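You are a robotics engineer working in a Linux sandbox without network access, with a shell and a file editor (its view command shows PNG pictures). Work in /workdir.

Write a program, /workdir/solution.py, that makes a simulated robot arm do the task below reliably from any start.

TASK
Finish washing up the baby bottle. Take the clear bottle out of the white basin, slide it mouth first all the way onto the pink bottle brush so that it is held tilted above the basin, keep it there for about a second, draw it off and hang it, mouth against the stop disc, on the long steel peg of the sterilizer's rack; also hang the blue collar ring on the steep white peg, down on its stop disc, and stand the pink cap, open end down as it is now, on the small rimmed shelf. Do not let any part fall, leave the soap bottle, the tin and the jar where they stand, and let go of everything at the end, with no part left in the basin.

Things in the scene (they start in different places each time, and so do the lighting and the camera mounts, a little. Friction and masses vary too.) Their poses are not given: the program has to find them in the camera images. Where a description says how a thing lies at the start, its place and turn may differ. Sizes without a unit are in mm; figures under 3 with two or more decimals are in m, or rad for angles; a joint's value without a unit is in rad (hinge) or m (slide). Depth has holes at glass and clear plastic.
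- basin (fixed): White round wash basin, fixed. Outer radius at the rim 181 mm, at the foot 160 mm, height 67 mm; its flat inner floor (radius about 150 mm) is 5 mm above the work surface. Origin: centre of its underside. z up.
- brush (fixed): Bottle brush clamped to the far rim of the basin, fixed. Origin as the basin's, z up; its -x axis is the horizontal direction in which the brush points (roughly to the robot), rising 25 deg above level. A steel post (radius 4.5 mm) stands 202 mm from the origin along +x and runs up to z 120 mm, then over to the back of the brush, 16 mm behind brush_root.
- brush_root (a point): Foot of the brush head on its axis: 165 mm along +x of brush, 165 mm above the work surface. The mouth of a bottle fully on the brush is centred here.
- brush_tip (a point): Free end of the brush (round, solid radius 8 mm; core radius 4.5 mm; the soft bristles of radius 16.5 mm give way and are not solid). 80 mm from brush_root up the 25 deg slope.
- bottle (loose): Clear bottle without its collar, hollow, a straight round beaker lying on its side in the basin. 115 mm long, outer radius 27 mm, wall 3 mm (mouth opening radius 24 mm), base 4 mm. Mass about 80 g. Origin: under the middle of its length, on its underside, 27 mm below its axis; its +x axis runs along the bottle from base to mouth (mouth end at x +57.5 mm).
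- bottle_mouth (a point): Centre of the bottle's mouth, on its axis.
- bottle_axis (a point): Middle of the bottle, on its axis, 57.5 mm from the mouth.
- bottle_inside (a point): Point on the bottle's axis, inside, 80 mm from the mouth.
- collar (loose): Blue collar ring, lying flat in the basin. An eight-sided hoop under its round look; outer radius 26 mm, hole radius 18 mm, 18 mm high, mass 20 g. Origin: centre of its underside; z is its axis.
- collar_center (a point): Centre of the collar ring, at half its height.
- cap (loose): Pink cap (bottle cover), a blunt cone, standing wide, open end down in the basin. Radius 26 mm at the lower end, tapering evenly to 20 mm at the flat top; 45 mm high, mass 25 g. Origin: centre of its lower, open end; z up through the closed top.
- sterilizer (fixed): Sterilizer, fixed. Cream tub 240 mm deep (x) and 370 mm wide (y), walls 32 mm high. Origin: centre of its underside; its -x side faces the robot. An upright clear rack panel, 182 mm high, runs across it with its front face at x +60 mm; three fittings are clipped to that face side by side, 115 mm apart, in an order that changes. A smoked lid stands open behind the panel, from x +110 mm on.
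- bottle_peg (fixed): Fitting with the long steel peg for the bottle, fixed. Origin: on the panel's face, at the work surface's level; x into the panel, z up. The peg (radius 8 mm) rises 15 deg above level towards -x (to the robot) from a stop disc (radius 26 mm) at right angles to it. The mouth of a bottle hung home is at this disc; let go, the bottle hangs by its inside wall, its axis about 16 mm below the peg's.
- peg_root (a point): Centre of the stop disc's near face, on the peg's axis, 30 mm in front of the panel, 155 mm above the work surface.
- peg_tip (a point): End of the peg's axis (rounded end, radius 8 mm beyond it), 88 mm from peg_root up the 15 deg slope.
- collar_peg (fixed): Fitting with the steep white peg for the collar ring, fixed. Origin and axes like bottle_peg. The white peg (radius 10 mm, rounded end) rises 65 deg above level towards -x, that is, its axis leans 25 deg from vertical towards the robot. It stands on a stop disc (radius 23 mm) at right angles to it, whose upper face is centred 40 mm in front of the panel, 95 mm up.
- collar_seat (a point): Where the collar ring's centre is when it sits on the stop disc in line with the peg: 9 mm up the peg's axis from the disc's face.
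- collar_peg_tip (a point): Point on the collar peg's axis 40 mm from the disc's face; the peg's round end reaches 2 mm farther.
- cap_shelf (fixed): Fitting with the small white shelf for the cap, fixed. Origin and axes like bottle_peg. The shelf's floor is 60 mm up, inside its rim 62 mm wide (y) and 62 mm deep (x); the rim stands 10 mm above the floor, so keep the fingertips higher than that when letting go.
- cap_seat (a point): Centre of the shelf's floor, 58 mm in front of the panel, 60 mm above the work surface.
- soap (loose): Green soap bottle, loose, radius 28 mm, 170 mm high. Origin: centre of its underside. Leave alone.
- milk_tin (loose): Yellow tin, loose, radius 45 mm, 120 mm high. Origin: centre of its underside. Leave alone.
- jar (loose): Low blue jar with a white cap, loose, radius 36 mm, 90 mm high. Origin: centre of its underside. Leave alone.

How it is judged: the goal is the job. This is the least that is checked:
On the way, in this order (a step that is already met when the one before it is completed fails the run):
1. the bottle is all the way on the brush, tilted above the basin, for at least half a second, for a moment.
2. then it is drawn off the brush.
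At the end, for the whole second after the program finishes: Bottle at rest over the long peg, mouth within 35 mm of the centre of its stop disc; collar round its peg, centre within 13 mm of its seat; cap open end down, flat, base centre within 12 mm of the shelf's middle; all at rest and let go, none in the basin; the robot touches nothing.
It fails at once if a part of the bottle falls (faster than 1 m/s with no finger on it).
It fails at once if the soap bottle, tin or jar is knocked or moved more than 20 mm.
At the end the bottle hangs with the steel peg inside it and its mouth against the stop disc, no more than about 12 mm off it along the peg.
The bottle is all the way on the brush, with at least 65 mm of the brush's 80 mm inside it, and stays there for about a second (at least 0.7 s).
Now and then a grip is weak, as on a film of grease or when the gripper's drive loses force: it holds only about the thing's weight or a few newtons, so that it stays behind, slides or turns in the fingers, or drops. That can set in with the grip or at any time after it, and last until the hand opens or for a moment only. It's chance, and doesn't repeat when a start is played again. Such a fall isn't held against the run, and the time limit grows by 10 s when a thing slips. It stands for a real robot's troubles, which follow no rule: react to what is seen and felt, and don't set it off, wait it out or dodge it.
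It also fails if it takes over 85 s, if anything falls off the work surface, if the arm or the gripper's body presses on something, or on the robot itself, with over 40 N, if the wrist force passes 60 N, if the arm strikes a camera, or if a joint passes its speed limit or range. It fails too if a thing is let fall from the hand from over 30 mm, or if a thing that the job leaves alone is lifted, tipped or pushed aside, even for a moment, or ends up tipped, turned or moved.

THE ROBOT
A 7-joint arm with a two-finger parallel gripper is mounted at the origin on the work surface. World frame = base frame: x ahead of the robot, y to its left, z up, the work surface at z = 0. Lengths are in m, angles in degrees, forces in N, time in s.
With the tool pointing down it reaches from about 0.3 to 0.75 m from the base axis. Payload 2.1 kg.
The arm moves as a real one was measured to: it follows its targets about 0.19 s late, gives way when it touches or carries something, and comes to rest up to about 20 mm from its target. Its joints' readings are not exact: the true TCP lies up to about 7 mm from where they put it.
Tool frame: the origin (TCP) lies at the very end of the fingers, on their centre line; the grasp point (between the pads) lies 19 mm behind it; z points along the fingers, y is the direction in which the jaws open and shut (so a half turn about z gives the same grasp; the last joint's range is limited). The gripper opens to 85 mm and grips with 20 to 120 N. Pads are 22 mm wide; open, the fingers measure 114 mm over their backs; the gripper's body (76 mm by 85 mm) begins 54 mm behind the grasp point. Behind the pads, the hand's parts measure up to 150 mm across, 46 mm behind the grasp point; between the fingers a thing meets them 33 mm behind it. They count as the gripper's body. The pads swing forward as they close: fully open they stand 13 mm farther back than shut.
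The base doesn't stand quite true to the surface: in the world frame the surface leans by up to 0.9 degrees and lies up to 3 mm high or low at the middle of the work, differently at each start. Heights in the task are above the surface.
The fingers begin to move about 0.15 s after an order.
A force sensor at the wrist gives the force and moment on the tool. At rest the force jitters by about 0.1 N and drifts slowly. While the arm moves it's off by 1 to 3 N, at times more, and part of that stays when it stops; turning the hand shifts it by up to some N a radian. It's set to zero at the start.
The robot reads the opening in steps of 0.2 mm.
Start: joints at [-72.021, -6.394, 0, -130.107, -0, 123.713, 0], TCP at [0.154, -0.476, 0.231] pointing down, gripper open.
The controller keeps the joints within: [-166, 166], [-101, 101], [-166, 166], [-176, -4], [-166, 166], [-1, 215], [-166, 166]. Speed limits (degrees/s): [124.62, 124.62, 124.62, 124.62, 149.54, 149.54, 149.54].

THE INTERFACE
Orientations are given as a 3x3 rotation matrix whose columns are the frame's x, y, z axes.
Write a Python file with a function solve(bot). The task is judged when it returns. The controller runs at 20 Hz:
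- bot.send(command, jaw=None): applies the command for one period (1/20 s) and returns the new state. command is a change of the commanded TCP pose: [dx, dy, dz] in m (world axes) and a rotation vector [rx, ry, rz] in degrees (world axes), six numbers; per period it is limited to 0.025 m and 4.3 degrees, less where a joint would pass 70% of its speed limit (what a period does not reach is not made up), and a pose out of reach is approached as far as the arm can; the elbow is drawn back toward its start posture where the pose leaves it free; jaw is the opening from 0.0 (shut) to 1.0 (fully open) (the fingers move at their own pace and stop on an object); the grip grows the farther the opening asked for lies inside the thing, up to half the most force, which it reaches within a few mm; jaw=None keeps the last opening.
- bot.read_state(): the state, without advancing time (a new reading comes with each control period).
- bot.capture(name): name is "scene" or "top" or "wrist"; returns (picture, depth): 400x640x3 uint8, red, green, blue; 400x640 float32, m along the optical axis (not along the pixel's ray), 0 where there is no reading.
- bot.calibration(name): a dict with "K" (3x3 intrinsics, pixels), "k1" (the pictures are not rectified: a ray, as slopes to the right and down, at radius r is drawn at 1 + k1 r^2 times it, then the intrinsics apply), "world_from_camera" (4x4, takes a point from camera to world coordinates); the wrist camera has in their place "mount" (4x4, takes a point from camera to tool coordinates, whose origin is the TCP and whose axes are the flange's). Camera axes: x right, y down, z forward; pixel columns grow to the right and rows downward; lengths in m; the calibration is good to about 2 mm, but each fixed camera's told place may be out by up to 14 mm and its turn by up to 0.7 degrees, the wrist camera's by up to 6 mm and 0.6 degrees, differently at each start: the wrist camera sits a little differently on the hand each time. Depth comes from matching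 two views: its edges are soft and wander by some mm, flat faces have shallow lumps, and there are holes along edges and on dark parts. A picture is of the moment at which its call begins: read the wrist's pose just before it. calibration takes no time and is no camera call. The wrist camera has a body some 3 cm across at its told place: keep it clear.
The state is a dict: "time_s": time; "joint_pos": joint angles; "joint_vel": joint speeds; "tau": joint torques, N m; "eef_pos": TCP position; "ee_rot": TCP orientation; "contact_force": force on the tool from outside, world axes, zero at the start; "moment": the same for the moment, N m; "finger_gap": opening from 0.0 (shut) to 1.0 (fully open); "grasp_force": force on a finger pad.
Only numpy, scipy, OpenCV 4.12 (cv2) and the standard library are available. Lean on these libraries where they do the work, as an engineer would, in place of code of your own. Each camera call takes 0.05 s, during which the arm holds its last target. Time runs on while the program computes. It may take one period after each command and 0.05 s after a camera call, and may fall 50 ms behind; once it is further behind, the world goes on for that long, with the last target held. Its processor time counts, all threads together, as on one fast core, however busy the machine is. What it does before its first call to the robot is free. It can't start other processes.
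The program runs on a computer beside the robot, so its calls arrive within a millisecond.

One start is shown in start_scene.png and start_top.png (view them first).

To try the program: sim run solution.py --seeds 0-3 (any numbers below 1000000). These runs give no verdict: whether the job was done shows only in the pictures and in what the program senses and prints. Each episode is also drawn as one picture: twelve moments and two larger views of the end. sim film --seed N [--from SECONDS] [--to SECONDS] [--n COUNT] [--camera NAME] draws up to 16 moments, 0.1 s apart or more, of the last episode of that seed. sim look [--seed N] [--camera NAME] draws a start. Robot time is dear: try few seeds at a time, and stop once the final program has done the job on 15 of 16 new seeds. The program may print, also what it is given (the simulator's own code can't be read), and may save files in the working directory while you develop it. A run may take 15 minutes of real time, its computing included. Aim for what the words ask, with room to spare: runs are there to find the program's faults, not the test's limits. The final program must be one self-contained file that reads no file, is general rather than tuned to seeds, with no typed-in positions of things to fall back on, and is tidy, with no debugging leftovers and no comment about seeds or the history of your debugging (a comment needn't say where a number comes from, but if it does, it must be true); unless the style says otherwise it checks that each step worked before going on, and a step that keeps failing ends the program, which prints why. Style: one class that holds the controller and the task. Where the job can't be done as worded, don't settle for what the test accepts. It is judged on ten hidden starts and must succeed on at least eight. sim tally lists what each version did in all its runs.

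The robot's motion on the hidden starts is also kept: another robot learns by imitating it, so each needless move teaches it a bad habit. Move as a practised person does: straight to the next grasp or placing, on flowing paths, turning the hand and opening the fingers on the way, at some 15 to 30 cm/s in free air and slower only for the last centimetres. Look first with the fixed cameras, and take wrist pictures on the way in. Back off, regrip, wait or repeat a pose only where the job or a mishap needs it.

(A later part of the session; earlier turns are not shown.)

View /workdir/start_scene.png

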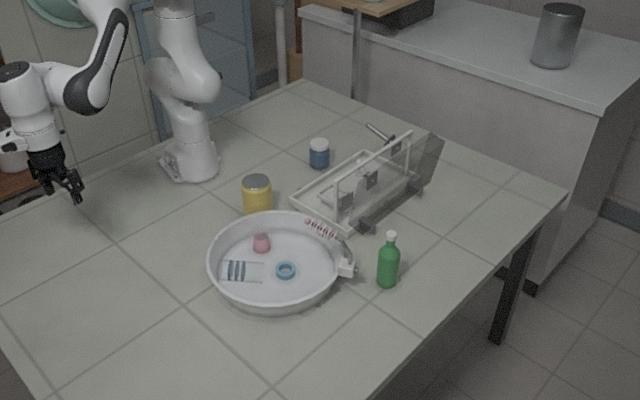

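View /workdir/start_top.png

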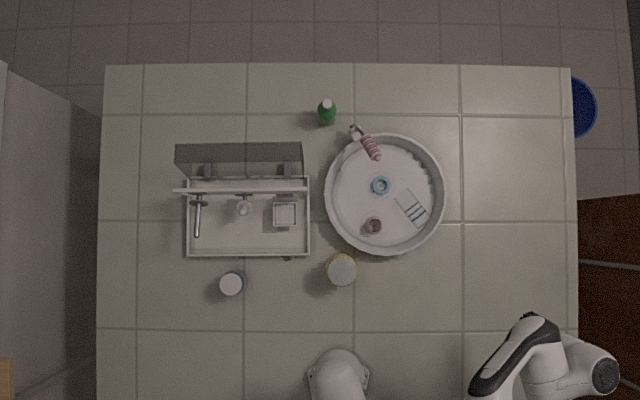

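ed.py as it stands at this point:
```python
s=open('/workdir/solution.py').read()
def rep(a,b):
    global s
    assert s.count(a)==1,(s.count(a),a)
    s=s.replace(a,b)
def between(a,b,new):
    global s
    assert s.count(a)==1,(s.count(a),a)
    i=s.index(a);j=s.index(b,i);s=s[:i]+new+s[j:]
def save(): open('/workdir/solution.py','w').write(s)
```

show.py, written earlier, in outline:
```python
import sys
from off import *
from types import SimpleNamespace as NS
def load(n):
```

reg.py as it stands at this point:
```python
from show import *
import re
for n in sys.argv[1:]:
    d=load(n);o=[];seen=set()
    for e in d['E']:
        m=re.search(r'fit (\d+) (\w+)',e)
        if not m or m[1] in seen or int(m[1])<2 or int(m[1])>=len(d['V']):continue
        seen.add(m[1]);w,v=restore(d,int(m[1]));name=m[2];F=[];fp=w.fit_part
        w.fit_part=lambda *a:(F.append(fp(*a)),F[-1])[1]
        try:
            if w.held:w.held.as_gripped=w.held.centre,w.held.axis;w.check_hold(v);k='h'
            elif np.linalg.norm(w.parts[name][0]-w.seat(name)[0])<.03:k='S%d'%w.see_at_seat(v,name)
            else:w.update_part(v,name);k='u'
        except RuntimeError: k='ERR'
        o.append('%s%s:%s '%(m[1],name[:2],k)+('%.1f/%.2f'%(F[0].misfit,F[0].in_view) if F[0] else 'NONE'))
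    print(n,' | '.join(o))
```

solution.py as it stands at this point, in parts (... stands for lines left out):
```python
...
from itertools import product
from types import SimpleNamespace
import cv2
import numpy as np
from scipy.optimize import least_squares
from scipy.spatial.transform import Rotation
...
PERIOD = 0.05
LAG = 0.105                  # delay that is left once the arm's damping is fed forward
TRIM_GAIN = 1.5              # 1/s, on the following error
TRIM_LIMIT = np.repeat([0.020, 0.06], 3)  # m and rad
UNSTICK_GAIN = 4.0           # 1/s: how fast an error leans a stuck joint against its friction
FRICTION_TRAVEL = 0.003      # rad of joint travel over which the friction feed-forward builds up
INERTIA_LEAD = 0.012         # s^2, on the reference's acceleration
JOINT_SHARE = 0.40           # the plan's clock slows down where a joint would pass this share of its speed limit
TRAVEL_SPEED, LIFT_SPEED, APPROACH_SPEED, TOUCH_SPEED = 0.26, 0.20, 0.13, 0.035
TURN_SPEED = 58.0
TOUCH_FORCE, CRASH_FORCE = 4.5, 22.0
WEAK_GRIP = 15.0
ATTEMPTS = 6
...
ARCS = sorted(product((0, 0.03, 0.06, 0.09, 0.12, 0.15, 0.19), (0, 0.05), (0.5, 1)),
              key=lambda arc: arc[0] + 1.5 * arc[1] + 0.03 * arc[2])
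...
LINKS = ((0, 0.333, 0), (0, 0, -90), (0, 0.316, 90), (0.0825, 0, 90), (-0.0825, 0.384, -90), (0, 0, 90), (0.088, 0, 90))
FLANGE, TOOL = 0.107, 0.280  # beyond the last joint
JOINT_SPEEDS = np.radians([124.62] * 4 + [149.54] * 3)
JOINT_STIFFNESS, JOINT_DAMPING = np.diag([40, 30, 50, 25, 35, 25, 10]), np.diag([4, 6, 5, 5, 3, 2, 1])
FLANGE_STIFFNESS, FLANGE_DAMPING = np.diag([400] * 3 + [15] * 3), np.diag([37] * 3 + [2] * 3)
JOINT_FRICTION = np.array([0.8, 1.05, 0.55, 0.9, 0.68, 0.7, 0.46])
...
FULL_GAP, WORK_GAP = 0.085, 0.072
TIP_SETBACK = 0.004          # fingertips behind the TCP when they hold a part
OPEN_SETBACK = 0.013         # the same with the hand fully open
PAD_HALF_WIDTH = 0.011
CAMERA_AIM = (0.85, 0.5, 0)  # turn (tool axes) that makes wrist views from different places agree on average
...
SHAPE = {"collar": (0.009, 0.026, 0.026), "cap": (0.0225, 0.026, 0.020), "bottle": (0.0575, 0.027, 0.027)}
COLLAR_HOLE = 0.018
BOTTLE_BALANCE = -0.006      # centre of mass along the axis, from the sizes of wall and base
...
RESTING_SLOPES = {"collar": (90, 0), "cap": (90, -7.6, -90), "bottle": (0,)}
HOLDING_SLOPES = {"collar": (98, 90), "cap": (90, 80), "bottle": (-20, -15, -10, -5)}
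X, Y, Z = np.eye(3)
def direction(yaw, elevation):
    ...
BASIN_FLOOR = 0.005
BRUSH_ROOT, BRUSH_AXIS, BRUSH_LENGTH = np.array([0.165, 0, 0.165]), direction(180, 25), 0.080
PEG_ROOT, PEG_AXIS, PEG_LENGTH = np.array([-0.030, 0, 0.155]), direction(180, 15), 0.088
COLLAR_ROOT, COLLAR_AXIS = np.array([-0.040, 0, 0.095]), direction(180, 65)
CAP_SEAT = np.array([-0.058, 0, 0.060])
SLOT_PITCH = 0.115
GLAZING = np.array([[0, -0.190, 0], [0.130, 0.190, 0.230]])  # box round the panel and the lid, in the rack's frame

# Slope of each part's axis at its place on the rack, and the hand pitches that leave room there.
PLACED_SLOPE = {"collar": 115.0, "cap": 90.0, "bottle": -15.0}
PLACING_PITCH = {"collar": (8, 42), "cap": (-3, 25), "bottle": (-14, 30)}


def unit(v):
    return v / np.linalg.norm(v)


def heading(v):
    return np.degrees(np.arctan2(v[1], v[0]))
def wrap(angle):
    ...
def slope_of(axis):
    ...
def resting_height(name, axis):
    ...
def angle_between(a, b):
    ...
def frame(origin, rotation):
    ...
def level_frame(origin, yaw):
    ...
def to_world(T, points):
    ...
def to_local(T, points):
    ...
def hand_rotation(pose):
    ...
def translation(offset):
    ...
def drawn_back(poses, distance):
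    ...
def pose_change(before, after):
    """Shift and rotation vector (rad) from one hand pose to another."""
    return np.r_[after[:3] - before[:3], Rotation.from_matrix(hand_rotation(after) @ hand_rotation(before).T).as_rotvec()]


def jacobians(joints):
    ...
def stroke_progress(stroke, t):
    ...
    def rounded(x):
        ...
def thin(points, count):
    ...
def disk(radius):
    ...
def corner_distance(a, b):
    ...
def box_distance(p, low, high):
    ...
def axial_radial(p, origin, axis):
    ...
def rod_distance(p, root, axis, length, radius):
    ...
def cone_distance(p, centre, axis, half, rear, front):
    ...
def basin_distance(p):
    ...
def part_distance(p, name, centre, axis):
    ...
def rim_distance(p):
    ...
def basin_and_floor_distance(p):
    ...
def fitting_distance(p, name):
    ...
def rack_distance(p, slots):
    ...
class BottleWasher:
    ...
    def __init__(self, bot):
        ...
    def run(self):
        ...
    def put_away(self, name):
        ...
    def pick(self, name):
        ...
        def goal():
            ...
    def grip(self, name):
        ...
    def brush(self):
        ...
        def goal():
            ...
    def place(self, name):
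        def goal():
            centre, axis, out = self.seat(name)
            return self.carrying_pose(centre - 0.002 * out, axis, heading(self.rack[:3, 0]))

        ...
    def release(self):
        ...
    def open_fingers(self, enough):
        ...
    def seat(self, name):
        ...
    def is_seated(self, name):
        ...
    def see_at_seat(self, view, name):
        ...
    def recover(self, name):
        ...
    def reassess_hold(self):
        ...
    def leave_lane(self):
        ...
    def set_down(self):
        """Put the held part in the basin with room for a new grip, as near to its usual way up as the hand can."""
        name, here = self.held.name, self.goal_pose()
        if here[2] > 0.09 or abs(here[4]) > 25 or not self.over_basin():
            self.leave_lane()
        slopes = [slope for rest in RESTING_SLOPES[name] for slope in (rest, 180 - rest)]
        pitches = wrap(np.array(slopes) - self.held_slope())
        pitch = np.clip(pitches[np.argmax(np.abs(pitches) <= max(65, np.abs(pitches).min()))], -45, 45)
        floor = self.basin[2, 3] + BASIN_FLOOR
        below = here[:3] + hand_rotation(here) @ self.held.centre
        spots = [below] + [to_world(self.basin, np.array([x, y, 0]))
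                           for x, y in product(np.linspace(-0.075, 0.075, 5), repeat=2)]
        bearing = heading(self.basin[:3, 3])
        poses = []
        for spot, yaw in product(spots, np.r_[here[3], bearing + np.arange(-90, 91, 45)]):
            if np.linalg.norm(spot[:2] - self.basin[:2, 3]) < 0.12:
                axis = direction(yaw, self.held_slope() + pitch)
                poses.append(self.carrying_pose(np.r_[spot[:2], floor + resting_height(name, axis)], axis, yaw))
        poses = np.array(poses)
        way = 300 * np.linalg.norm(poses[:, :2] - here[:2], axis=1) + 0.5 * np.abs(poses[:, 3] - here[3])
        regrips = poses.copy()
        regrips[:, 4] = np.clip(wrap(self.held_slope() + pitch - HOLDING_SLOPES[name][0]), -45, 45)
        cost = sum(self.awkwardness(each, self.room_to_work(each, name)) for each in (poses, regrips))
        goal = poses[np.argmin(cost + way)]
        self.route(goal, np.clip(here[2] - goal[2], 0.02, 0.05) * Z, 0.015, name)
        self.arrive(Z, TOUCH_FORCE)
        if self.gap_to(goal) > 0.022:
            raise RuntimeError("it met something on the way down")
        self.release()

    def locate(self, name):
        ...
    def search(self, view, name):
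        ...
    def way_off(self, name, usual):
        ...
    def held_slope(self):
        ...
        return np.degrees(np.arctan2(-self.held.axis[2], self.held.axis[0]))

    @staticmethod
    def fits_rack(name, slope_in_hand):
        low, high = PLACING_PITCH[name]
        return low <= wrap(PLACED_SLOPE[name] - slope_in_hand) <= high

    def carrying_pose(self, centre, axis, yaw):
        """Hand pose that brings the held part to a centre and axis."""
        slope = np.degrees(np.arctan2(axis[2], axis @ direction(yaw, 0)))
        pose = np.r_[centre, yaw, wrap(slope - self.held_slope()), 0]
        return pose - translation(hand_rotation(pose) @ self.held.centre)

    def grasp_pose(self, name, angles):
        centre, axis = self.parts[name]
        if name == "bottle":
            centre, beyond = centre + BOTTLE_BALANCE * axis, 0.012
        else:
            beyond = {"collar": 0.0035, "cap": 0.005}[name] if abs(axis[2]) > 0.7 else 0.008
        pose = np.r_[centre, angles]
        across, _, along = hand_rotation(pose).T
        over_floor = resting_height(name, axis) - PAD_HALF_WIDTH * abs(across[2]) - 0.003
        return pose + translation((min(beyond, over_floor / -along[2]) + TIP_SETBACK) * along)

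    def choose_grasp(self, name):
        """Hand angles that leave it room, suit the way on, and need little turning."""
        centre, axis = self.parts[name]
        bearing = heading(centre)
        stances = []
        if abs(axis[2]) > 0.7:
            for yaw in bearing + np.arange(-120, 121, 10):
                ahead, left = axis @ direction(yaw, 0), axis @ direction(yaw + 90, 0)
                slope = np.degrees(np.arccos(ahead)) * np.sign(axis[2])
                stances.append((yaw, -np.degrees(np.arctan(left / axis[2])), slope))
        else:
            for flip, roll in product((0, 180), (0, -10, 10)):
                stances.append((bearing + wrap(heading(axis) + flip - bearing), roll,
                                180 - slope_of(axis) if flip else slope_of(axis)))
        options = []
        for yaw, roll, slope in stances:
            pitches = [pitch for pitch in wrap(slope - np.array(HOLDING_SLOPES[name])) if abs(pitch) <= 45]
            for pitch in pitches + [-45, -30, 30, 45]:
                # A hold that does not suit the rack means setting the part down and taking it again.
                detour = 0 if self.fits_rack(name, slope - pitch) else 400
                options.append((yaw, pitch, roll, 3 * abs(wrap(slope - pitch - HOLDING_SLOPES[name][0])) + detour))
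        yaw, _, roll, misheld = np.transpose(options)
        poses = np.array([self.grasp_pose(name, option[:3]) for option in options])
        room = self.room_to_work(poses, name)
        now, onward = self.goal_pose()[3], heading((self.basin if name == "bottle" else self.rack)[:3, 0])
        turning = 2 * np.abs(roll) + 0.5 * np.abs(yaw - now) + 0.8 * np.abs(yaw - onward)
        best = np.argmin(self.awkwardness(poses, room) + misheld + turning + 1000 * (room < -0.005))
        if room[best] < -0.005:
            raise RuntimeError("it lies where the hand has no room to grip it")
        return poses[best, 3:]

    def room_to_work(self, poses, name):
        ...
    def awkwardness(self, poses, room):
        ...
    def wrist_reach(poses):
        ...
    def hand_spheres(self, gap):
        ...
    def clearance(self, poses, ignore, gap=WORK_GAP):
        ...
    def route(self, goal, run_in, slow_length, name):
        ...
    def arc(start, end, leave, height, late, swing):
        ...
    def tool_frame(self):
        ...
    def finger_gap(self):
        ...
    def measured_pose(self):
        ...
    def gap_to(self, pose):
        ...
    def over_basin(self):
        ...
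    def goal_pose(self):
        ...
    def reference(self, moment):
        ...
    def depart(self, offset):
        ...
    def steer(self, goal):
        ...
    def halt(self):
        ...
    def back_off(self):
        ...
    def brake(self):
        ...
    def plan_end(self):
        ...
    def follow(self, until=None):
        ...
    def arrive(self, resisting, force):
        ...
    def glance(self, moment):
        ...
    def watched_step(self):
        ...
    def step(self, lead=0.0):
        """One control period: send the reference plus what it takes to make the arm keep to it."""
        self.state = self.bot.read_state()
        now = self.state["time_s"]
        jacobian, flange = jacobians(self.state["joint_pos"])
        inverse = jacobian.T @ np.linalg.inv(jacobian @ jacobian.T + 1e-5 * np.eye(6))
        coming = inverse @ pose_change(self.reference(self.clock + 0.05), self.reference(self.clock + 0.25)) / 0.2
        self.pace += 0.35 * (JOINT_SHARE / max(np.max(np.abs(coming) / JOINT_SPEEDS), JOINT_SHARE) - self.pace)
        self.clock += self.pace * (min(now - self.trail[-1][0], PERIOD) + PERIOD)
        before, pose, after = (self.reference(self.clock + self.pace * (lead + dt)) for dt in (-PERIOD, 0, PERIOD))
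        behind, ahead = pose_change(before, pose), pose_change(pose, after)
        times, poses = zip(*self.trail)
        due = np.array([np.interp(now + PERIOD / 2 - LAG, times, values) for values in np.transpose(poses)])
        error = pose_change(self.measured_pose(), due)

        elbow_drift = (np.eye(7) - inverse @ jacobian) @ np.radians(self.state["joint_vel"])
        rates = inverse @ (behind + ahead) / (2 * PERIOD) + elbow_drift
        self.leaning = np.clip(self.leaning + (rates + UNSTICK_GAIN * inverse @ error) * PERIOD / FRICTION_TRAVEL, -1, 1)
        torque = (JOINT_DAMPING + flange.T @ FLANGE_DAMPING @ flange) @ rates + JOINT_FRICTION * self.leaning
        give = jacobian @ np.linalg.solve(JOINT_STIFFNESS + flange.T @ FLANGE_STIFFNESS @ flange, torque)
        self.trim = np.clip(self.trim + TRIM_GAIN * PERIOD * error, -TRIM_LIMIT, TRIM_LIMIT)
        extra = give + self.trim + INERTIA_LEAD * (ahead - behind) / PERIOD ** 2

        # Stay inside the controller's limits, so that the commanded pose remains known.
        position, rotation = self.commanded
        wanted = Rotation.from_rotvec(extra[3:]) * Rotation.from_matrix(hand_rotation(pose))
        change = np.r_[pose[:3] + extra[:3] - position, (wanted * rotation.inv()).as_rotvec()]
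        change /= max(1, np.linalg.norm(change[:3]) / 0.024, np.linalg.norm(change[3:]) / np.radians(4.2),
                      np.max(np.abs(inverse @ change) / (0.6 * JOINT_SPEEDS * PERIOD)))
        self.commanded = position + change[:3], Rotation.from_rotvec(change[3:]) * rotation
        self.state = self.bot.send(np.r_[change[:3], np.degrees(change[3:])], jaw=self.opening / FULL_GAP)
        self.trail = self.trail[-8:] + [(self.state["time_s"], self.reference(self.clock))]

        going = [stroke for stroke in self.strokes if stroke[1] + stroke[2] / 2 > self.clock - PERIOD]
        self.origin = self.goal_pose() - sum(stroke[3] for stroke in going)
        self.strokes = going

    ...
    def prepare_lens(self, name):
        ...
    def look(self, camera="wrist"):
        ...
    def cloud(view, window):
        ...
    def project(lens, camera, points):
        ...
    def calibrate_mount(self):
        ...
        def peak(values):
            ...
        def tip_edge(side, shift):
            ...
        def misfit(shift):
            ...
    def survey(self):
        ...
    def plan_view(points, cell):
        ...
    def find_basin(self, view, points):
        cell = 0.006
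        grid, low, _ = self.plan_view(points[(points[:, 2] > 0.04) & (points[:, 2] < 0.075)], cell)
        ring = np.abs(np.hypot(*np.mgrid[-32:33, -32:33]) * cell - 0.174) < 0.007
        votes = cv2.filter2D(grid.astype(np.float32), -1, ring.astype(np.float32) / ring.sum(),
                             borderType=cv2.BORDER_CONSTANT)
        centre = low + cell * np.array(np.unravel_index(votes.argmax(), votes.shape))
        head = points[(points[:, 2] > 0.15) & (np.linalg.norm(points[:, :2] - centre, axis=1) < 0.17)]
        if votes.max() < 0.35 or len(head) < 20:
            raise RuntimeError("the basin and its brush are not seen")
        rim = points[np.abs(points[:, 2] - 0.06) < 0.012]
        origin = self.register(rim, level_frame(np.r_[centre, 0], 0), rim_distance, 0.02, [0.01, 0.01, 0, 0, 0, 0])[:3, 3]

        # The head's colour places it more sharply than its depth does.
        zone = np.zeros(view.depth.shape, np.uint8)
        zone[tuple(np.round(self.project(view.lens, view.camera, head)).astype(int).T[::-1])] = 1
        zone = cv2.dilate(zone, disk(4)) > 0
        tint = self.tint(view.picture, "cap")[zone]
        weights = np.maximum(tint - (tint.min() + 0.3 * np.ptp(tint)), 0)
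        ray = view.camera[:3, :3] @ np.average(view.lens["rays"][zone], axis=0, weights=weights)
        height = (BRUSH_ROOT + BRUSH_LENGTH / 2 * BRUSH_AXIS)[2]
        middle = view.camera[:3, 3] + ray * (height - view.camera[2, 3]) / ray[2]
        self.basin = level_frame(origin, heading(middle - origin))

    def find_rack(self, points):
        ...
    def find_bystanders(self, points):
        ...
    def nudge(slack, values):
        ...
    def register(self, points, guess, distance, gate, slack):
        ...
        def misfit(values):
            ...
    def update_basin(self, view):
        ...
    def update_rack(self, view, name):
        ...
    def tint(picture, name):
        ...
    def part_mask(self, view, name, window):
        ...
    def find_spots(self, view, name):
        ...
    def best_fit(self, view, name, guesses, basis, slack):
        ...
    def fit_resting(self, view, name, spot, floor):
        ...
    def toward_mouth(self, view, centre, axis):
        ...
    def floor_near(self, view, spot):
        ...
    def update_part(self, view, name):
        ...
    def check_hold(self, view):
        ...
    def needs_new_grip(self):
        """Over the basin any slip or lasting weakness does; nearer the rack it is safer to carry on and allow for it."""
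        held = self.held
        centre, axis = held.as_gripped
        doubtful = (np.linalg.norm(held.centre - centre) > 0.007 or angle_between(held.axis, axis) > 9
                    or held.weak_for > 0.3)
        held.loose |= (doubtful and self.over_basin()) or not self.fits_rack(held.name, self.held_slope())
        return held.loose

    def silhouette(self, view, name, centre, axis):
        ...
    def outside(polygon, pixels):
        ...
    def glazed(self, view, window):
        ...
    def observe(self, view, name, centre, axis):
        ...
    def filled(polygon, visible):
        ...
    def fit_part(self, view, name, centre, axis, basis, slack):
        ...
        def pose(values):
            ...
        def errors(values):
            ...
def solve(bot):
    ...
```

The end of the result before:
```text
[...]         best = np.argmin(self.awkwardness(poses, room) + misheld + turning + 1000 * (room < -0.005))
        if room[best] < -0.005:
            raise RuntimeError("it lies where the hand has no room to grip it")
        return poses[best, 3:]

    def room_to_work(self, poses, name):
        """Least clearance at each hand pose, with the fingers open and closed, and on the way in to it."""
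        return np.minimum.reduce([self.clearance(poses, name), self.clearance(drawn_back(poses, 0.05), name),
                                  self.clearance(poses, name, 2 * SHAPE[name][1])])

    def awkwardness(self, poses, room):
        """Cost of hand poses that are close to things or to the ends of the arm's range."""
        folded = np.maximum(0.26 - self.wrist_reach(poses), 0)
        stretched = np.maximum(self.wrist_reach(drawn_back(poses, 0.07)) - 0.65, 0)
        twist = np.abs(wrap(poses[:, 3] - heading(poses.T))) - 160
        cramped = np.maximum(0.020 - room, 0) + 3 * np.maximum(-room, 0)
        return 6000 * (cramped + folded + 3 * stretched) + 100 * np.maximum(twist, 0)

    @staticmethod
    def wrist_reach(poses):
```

```bash
cd /workdir; export OMP_NUM_THREADS=1 OPENBLAS_NUM_THREADS=1; python3 - <<'E'
from ed import *
rep("product((0, 180), (0, -10, 10))","product((0, 180), (0, -10, 10, -20, 20))")
rep("""    return np.r_[after[:3] - before[:3], Rotation.from_matrix(hand_rotation(after) @ hand_rotation(before).T).as_rotvec()]
""","""    turn = Rotation.from_matrix(hand_rotation(after) @ hand_rotation(before).T)
    return np.r_[after[:3] - before[:3], turn.as_rotvec()]
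""")
rep("""        self.leaning = np.clip(self.leaning + (rates + UNSTICK_GAIN * inverse @ error) * PERIOD / FRICTION_TRAVEL, -1, 1)
""","""        travel = (rates + UNSTICK_GAIN * inverse @ error) * PERIOD
        self.leaning = np.clip(self.leaning + travel / FRICTION_TRAVEL, -1, 1)
""")
rep("""        origin = self.register(rim, level_frame(np.r_[centre, 0], 0), rim_distance, 0.02, [0.01, 0.01, 0, 0, 0, 0])[:3, 3]
""","""        guess = level_frame(np.r_[centre, 0], 0)
        origin = self.register(rim, guess, rim_distance, 0.02, [0.01, 0.01, 0, 0, 0, 0])[:3, 3]
""")
rep('''"""Over the basin any slip or lasting weakness does; nearer the rack it is safer to carry on and allow for it."""''',
'''"""Over the basin any slip or lasting weakness calls for one; nearer the rack it is safer to carry on."""''')
rep("""        slopes = [slope for rest in RESTING_SLOPES[name] for slope in (rest, 180 - rest)]
""","""        # The first way of resting that the hand's pitch reaches, or nearly: the part tips the last bit by itself.
        slopes = [slope for rest in RESTING_SLOPES[name] for slope in (rest, 180 - rest)]
""")
save()
E
awk 'length>120{print FILENAME": "FNR": "length}' solution.py; python3 off.py | cut -d' ' -f5- > off3.txt; diff off2.txt off3.txt; python3 simtask.py "[{}]"; cat > t29.py <<'E'
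from show import *
for n in list(range(2,17))+[21,22,23,24]:
    d=load(n);w,v=restore(d,3);w.held=None;o=[];w.parts=dict(w.parts)
    for name in ('collar','cap','bottle'):
        g=w.choose_grasp(name);p=w.grasp_pose(name,g)[None];o+=[g.round(),'%.0f'%(w.room_to_work(p,name)[0]*1000),(S.to_local(w.basin,w.parts[name][0])[:2]*1000).round(),'|'];w.parts[name]=w.seat(name)[:2]
    print(n,*o)
E
python3 t29.py; python3 reg.py 13 15 22 | cut -c1-400
```

```text
7c7
< [ 493.6 -220.2] 2 [559.6 227.8] 12 46 4 [15.4 -8.   0. ] 23 0.45 | [ 7.3 10.   0. ] 22 0.44 | [46.3 20.  10. ] 5 0.37 | 
---
> [ 493.6 -220.2] 2 [559.6 227.8] 12 46 4 [15.4 -8.   0. ] 23 0.45 | [ 7.3 10.   0. ] 22 0.44 | [46.3 20.  20. ] 9 0.41 | 
14c14
< [ 549.6 -190.5] -4 [603.5 359.7] 11 39 4 [11.4 -8.   0. ] 22 0.49 | [-16.9  10.    0. ] 26 0.47 | [39.1 20.  10. ] 13 0.40 | 
---
> [ 549.6 -190.5] -4 [603.5 359.7] 11 39 4 [11.4 -8.   0. ] 22 0.49 | [-16.9  10.    0. ] 26 0.47 | [39.1 20.  20. ] 17 0.44 | 
{} [1.2, 2.52, 0.82, -0.58, 2.45, 6.44, 28.83, 15.07, 0.25]
2 [16. -8.  0.] 24 [-61. -59.] | [-35.   0.   0.] 19 [20.  6.] | [-57.  20.   0.] 23 [-72.  63.] |
3 [16. -8.  0.] 20 [-68. -64.] | [18.  0.  0.] 22 [-77.  61.] | [22. 20.  0.] 43 [32. -5.] |
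4 [ 6. -8.  0.] 21 [-62. -69.] | [ 8. 10.  0.] 20 [28. 11.] | [-12.  20.   0.] 30 [-68.  53.] |
5 [-15.  -8.  -0.] 20 [-75.  70.] | [9. 0. 0.] 31 [-73. -59.] | [-31.  20.   0.] 45 [21.  9.] |
6 [15. -8.  0.] 22 [-78. -68.] | [ 8. 10.  0.] 22 [26.  3.] | [46. 20. 20.] 10 [-77.  73.] |
7 [-1. -8. -0.] 23 [-62. -55.] | [-8.  0.  0.] 20 [-75.  64.] | [-41.  20.   0.] 47 [32.  0.] |
8 [ 1. -8.  0.] 19 [-80. -54.] | [3. 0. 0.] 25 [-67.  68.] | [-24.  20.   0.] 51 [22. -0.] |
9 [-38.  -8.  -0.] 19 [-81.  67.] | [-9.  0.  0.] 22 [18.  7.] | [-44.  20. -10.] 19 [-75. -56.] |
10 [ 3. -8.  0.] 29 [-82. -49.] | [-22.   0.   0.] 22 [-66.  81.] | [-26.  20.   0.] 49 [28.  6.] |
11 [ 4. -8.  0.] 22 [-69.  58.] | [-13.  10.   0.] 20 [31.  5.] | [-12.  20. -10.] 24 [-67. -63.] |
12 [-26.  -8.  -0.] 20 [-81.  53.] | [-9.  0.  0.] 47 [-72. -51.] | [-21.  20.   0.] 42 [31.  9.] |
13 [ 9. -8.  0.] 22 [-66. -74.] | [-9. 10.  0.] 22 [27. 13.] | [39. 20. 20.] 17 [-83.  54.] |
14 [ 4. -8.  0.] 22 [-76. -58.] | [6. 0. 0.] 20 [-69.  74.] | [-43.  20.   0.] 51 [26.  1.] |
15 [ 7. -8.  0.] 25 [-72. -65.] | [-7.  0.  0.] 21 [-71.  71.] | [44. 20.  0.] 19 [27.  7.] |
16 [-27.  -8.  -0.] 23 [-74.  70.] | [-2.  0.  0.] 32 [-73. -58.] | [ 9. 20.  0.] 44 [21.  4.] |
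21 [65. -8.  0.] 16 [27.  7.] | [-12.   0.   0.] 21 [-84.  54.] | [ 2. 20.  0.] 22 [-65. -65.] |
22 [-83.  -8.  -0.] 20 [21.  0.] | [8. 0. 0.] 20 [-74.  65.] | [-52.  20. -20.] 15 [-78. -68.] |
23 [-23.  -8.  -0.] 20 [-81.  58.] | [-19.  10.   0.] 22 [25.  2.] | [-42.  20. -10.] 18 [-71. -62.] |
24 [-5.  0. -0.] 5 [32.  7.] | [3. 0. 0.] 19 [-76. -62.] | [ 4. 20.  0.] 27 [-68.  48.] |
13 2co:u 0.5/1.01 | 3co:u 0.5/1.02 | 4co:ERR 0.6/0.87 | 5co:u 0.5/1.02 | 6co:u 0.4/1.02 | 7co:u 0.4/1.02 | 8co:h 0.5/0.85 | 9co:h 0.6/0.85 | 10co:h 0.5/0.86 | 11co:S1 0.5/0.98 | 12ca:u 0.7/1.03 | 13ca:u 0.5/1.02 | 14ca:h 0.3/0.80 | 15ca:h 0.3/0.81 | 16ca:h 0.3/0.80 | 17ca:S1 0.4/1.02 | 18bo:u 0.3/0.75 | 19bo:u 0.3/1.01 | 20bo:h 0.3/0.84 | 21bo:h 0.3/0.83 | 22bo:h 0.3/0.83 | 23bo:h 0.3/0.83 | 24bo:
15 2co:u 0.9/1.02 | 3co:u 0.6/1.02 | 4co:h 0.4/0.84 | 5co:h 0.9/0.86 | 6co:h 0.6/0.86 | 7co:S1 0.6/1.02 | 8ca:u 1.1/1.03 | 9ca:u 0.9/1.02 | 10ca:ERR 0.4/0.76 | 11ca:h 0.3/0.74 | 12ca:h 0.3/0.75 | 13ca:S1 0.6/1.02 | 14ca:S1 0.6/1.02 | 15bo:u 0.2/0.85 | 16bo:u 0.4/1.01 | 17bo:h 0.4/0.82 | 18bo:h 0.4/0.82 | 19bo:h 0.4/0.81 | 20bo:h 0.4/0.81 | 21bo:h 0.3/0.81 | 22bo:h 0.4/0.72 | 23bo:S1 0.2/0.55
22 2co:u 0.6/1.05 | 3co:u 0.5/1.02 | 4co:ERR 0.7/0.87 | 5co:u 0.5/1.02 | 6co:u 0.5/1.02 | 7co:u 0.5/1.02 | 8co:h 0.6/0.85 | 9co:ERR NONE | 10co:u NONE | 11co:u 0.5/1.03 | 12co:u 0.5/1.04 | 13co:u 0.4/1.02 | 14co:h 1.2/0.97 | 15co:h 1.2/0.97
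```

```bash
cd /workdir; export OMP_NUM_THREADS=1 OPENBLAS_NUM_THREADS=1; python3 - <<'E'
from ed import *
rep("turning = 2 * np.abs(roll) +","turning = 0.2 * roll ** 2 +")
rep("""        across, _, along = hand_rotation(pose).T
        over_floor = resting_height(name, axis) - PAD_HALF_WIDTH * abs(across[2]) - 0.003
        return pose + translation((min(beyond, over_floor / -along[2]) + TIP_SETBACK) * along)
""","""        rotation = hand_rotation(pose)
        lowest_corner = np.abs(rotation[2, :2]) @ [PAD_HALF_WIDTH, WORK_GAP / 2 + 0.005]
        over_floor = (resting_height(name, axis) - lowest_corner - 0.003) / -rotation[2, 2]
        return pose + translation((min(beyond, over_floor) + TIP_SETBACK) * rotation[:, 2])
""")
rep("""        return low <= wrap(PLACED_SLOPE[name] - slope_in_hand) <= high
""","""        return low - PLACING_TILT <= wrap(PLACED_SLOPE[name] - slope_in_hand) <= high + PLACING_TILT
""")
rep("""    def carrying_pose(self, centre, axis, yaw):
        \"\"\"Hand pose that brings the held part to a centre and axis.\"\"\"""","""    def carrying_pose(self, centre, axis, yaw, pitch_range=(-90, 90)):
        \"\"\"Hand pose that brings the held part to a centre and, as far as the pitch may go, to an axis.\"\"\"""")
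rep("pose = np.r_[centre, yaw, wrap(slope - self.held_slope()), 0]","pose = np.r_[centre, yaw, np.clip(wrap(slope - self.held_slope()), *pitch_range), 0]")
rep("axis, heading(self.rack[:3, 0]))","axis, heading(self.rack[:3, 0]), PLACING_PITCH[name])")
rep(""""bottle": (-14, 30)}
""",""""bottle": (-14, 30)}
PLACING_TILT = 5             # a part let go this far off its slope settles by itself
""")
save()
E
awk 'length>120{print FILENAME": "FNR": "length}' solution.py; python3 off.py | cut -d' ' -f5- > off3.txt; diff off2.txt off3.txt; python3 simtask.py "[{}]"; python3 t29.py | tail -8;  python3 reg.py 2 3 4 5 6 7 8 9 10 11 12 13 14 15 16 | grep -o '[0-9]*..:\(ERR\|S0\)[^|]*\|^[0-9]* \|[0-9]*..:u NONE' | tr '\n' ' '; python3 - <<'E'
from show import *
d=load(15);w,v=restore(d,10);print(w.held_slope());w.held.as_gripped=w.held.centre,w.held.axis;w.check_hold(v);print(w.held_slope())
E
```

```text
{} [1.2, 2.52, 0.82, -0.58, 2.45, 6.44, 28.83, 15.07, 0.25]
13 [ 9. -8.  0.] 22 [-66. -74.] | [-9. 10.  0.] 22 [27. 13.] | [39. 20. 10.] 13 [-83.  54.] |
14 [ 4. -8.  0.] 22 [-76. -58.] | [6. 0. 0.] 20 [-69.  74.] | [-43.  20.   0.] 51 [26.  1.] |
15 [ 7. -8.  0.] 25 [-72. -65.] | [-7.  0.  0.] 21 [-71.  71.] | [44. 20.  0.] 19 [27.  7.] |
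16 [-27.  -8.  -0.] 23 [-74.  70.] | [-2.  0.  0.] 32 [-73. -58.] | [ 9. 20.  0.] 44 [21.  4.] |
21 [65. -8.  0.] 16 [27.  7.] | [-12.   0.   0.] 21 [-84.  54.] | [ 2. 20.  0.] 22 [-65. -65.] |
22 [-83.  -8.  -0.] 20 [21.  0.] | [8. 0. 0.] 20 [-74.  65.] | [-52.  20. -10.] 11 [-78. -68.] |
23 [-23.  -8.  -0.] 20 [-81.  58.] | [-19.  10.   0.] 22 [25.  2.] | [-42.  20. -10.] 18 [-71. -62.] |
24 [-5.  0. -0.] 5 [32.  7.] | [3. 0. 0.] 19 [-76. -62.] | [ 4. 20.  0.] 27 [-68.  48.] |
92.9241518441308
93.25712056086155
Traceback (most recent call last):
  File "/workdir/reg.py", line 11, in <module>
    if w.held:w.held.as_gripped=w.held.centre,w.held.axis;w.check_hold(v);k='h'
                                                          ~~~~~~~~~~~~^^^
  File "/workdir/solution.py", line 1202, in check_hold
    if self.needs_new_grip():
       ~~~~~~~~~~~~~~~~~~~^^
  File "/workdir/solution.py", line 1210, in needs_new_grip
    or held.weak_for > 0.3)
       ^^^^^^^^^^^^^
AttributeError: 'types.SimpleNamespace' object has no attribute 'weak_for'
```

```bash
cd /workdir; export OMP_NUM_THREADS=1 OPENBLAS_NUM_THREADS=1; sed -i "s/if w.held:w.held.as_gripped/if w.held:w.held.weak_for=0;w.held.loose=False;w.held.as_gripped/" reg.py; python3 reg.py 2 3 4 5 6 7 8 9 10 11 12 13 14 15 16 | grep -o '[0-9]*..:\(ERR\|S0\)[^|]*\|^[0-9]* \|[0-9]*..:u NONE' | tr '\n' ' '; echo; md5sum solution.py; sim run solution.py --seeds 100-103
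```

```text
2  3  4  5  6  7  8  9  10  11  12  13  14  15  16  
2a49fb3da01c4a87cef17c342276f845  solution.py
seed 100: ran (35.61 s, 0.11 s of it while the program computed)
  peaks (forces smoothed over 0.04 s; joint_speed as a share of its limit): {'wrist_N': 8.68, 'joint_speed': 0.43}
  printed:
    12.7 s, cap: it slipped in the fingers
    Done: the bottle is brushed, and bottle, collar and cap are on the rack.
seed 101: ran (34.79 s, 0.09 s of it while the program computed)
  peaks (forces smoothed over 0.04 s; joint_speed as a share of its limit): {'wrist_N': 9.64, 'joint_speed': 0.7}
  printed:
    Done: the bottle is brushed, and bottle, collar and cap are on the rack.
seed 102: ran (33.91 s, 0.11 s of it while the program computed)
  peaks (forces smoothed over 0.04 s; joint_speed as a share of its limit): {'wrist_N': 8.98, 'joint_speed': 0.45}
  printed:
    Done: the bottle is brushed, and bottle, collar and cap are on the rack.
seed 103: ran (35.06 s, 0.26 s of it while the program computed)
  peaks (forces smoothed over 0.04 s; joint_speed as a share of its limit): {'wrist_N': 10.54, 'joint_speed': 0.45}
  printed:
    12.5 s, cap: it slipped in the fingers
    Done: the bottle is brushed, and bottle, collar and cap are on the rack.
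seed 100 drawn, picture: /workdir/pics/film_61_100.png
seed 101 drawn, picture: /workdir/pics/film_61_101.png
seed 102 drawn, picture: /workdir/pics/film_61_102.png
seed 103 drawn, picture: /workdir/pics/film_61_103.png
4 run
```

```bash
cd /workdir; cat > ends.py <<'E'
import sys,glob,cv2,numpy as np,os
T=[]
for n in sys.argv[1:]:
    f=max(glob.glob('pics/film_*_%s.png'%n),key=os.path.getmtime);im=cv2.imread(f)
    row=np.hstack([cv2.resize(im[0:225,0:300],(600,450)),im[675:]]);cv2.putText(row,n,(200,40),0,1.2,(0,0,255),2);T.append(row)
cv2.imwrite('pics/ends.png',np.vstack(T))
E
python3 ends.py 100 101 102 103; sim film --seed 100 --from 11.6 --to 13.1 --n 16 --camera wrist; sim film --seed 103 --from 11.4 --to 12.9 --n 16 --camera wrist
```

View /workdir/pics/ends.png

```text
picture: /workdir/pics/part_3_100.png
picture: /workdir/pics/part_4_103.png
```

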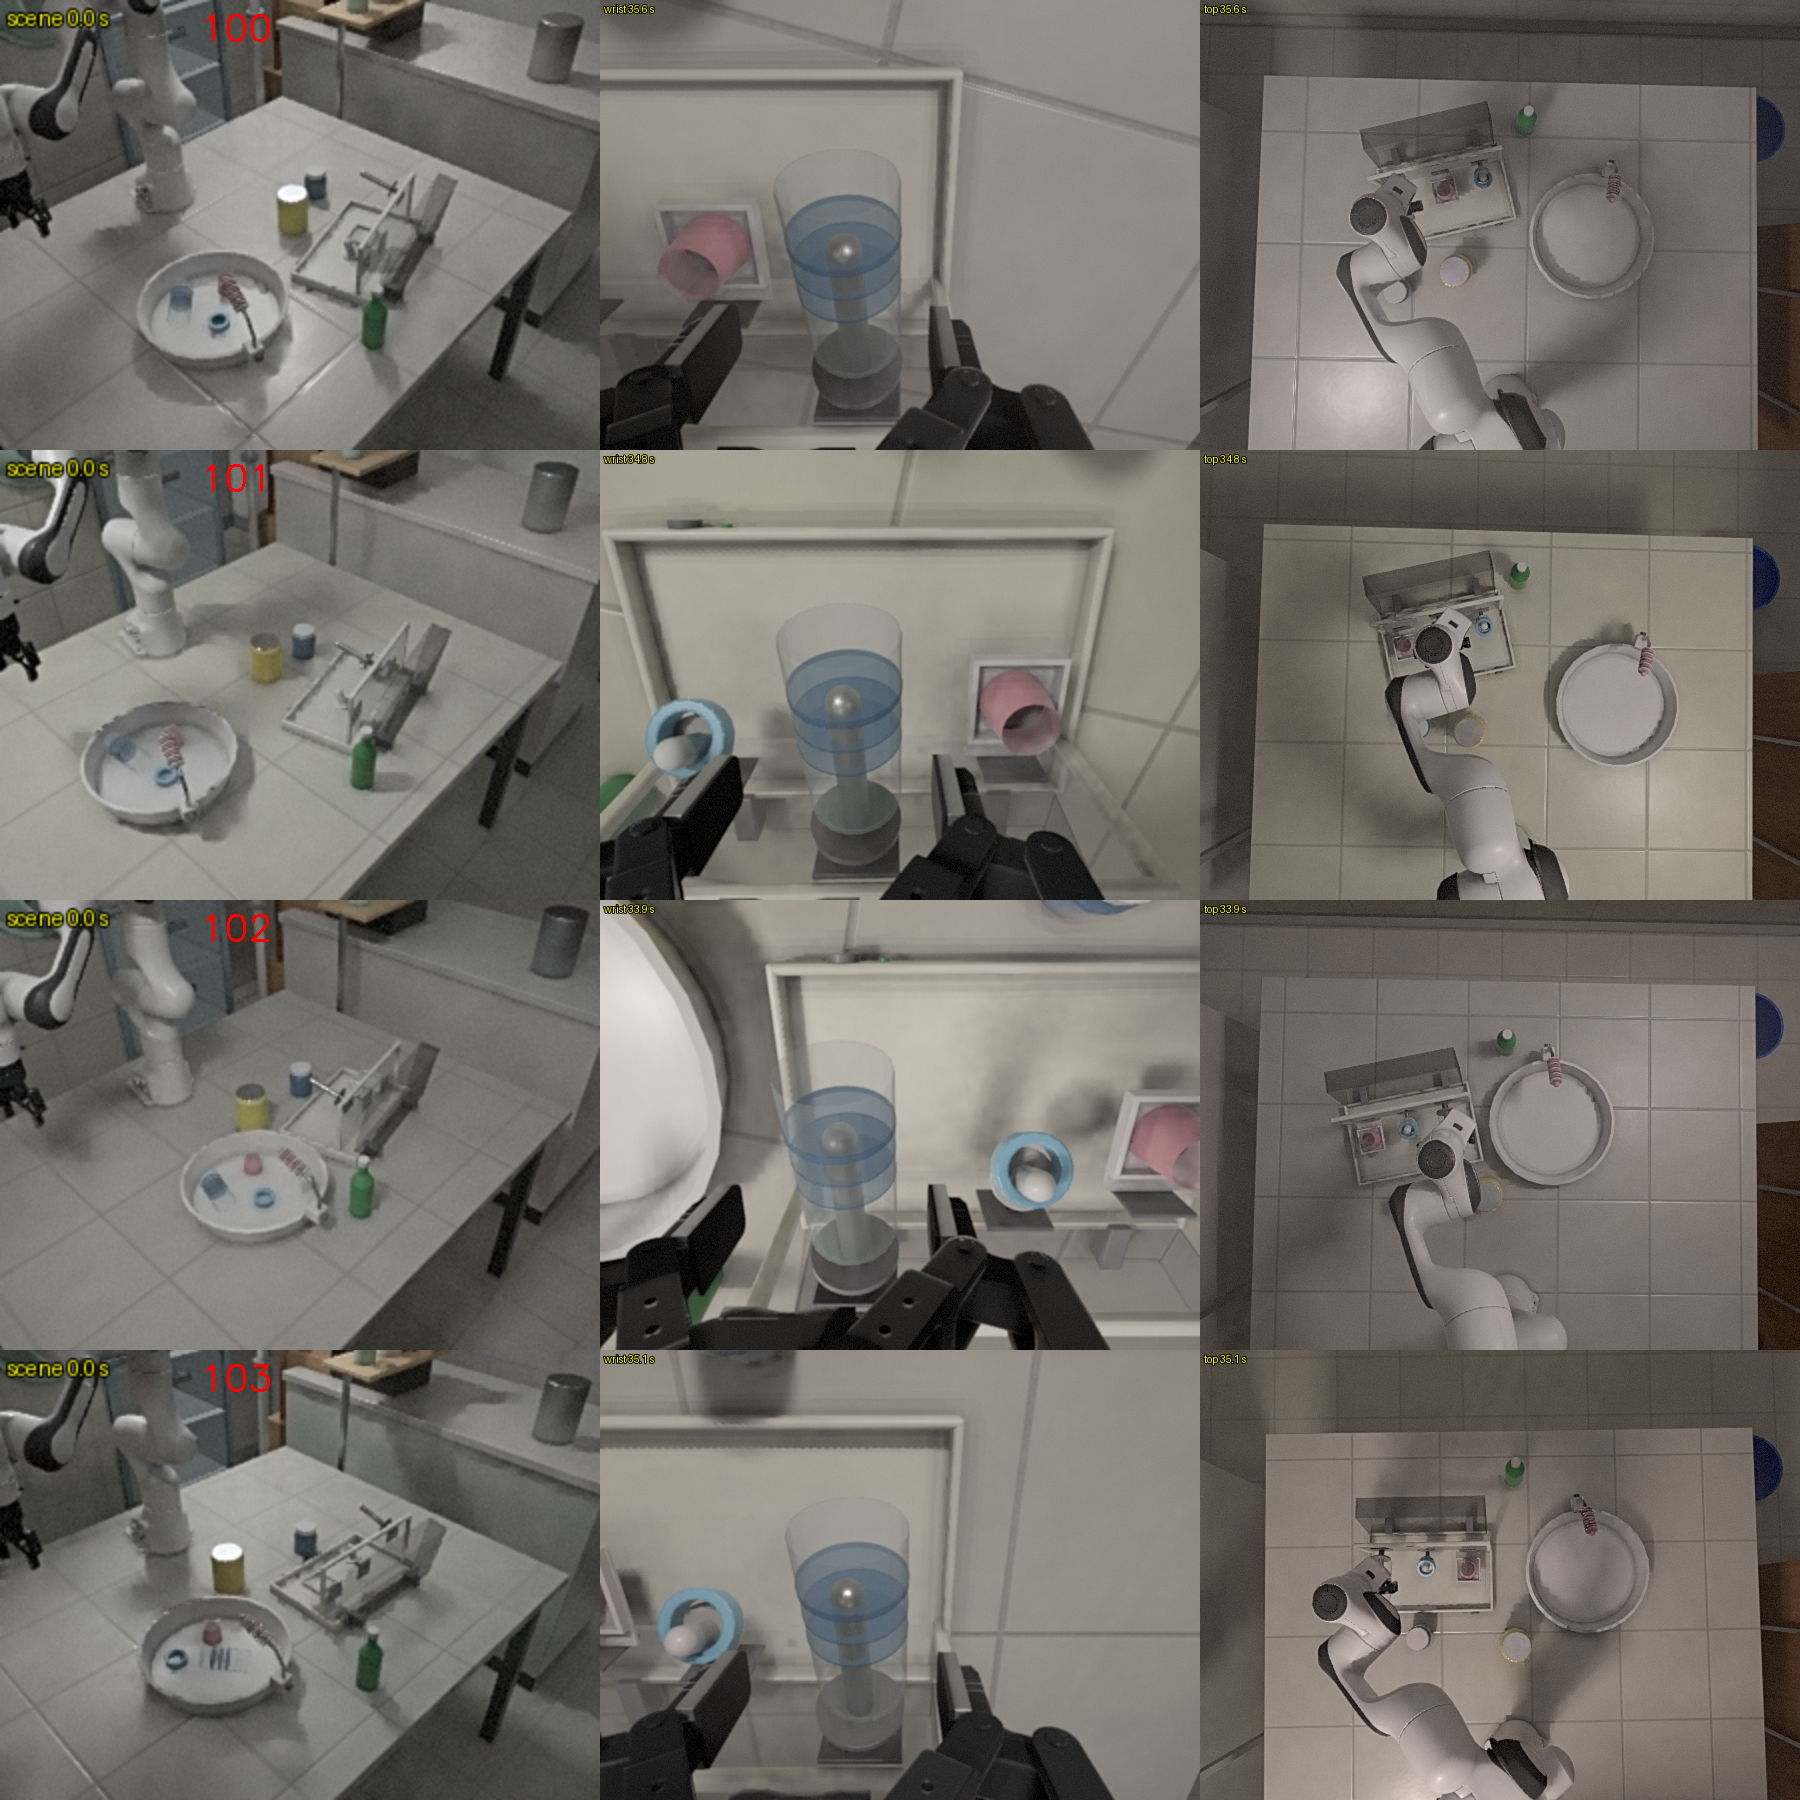

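```bash
cd /workdir; python3 -c "
import cv2,numpy as np
cv2.imwrite('pics/w.png',np.vstack([cv2.imread('pics/part_3_100.png'),cv2.imread('pics/part_4_103.png')]))"
```

View /workdir/pics/w.png

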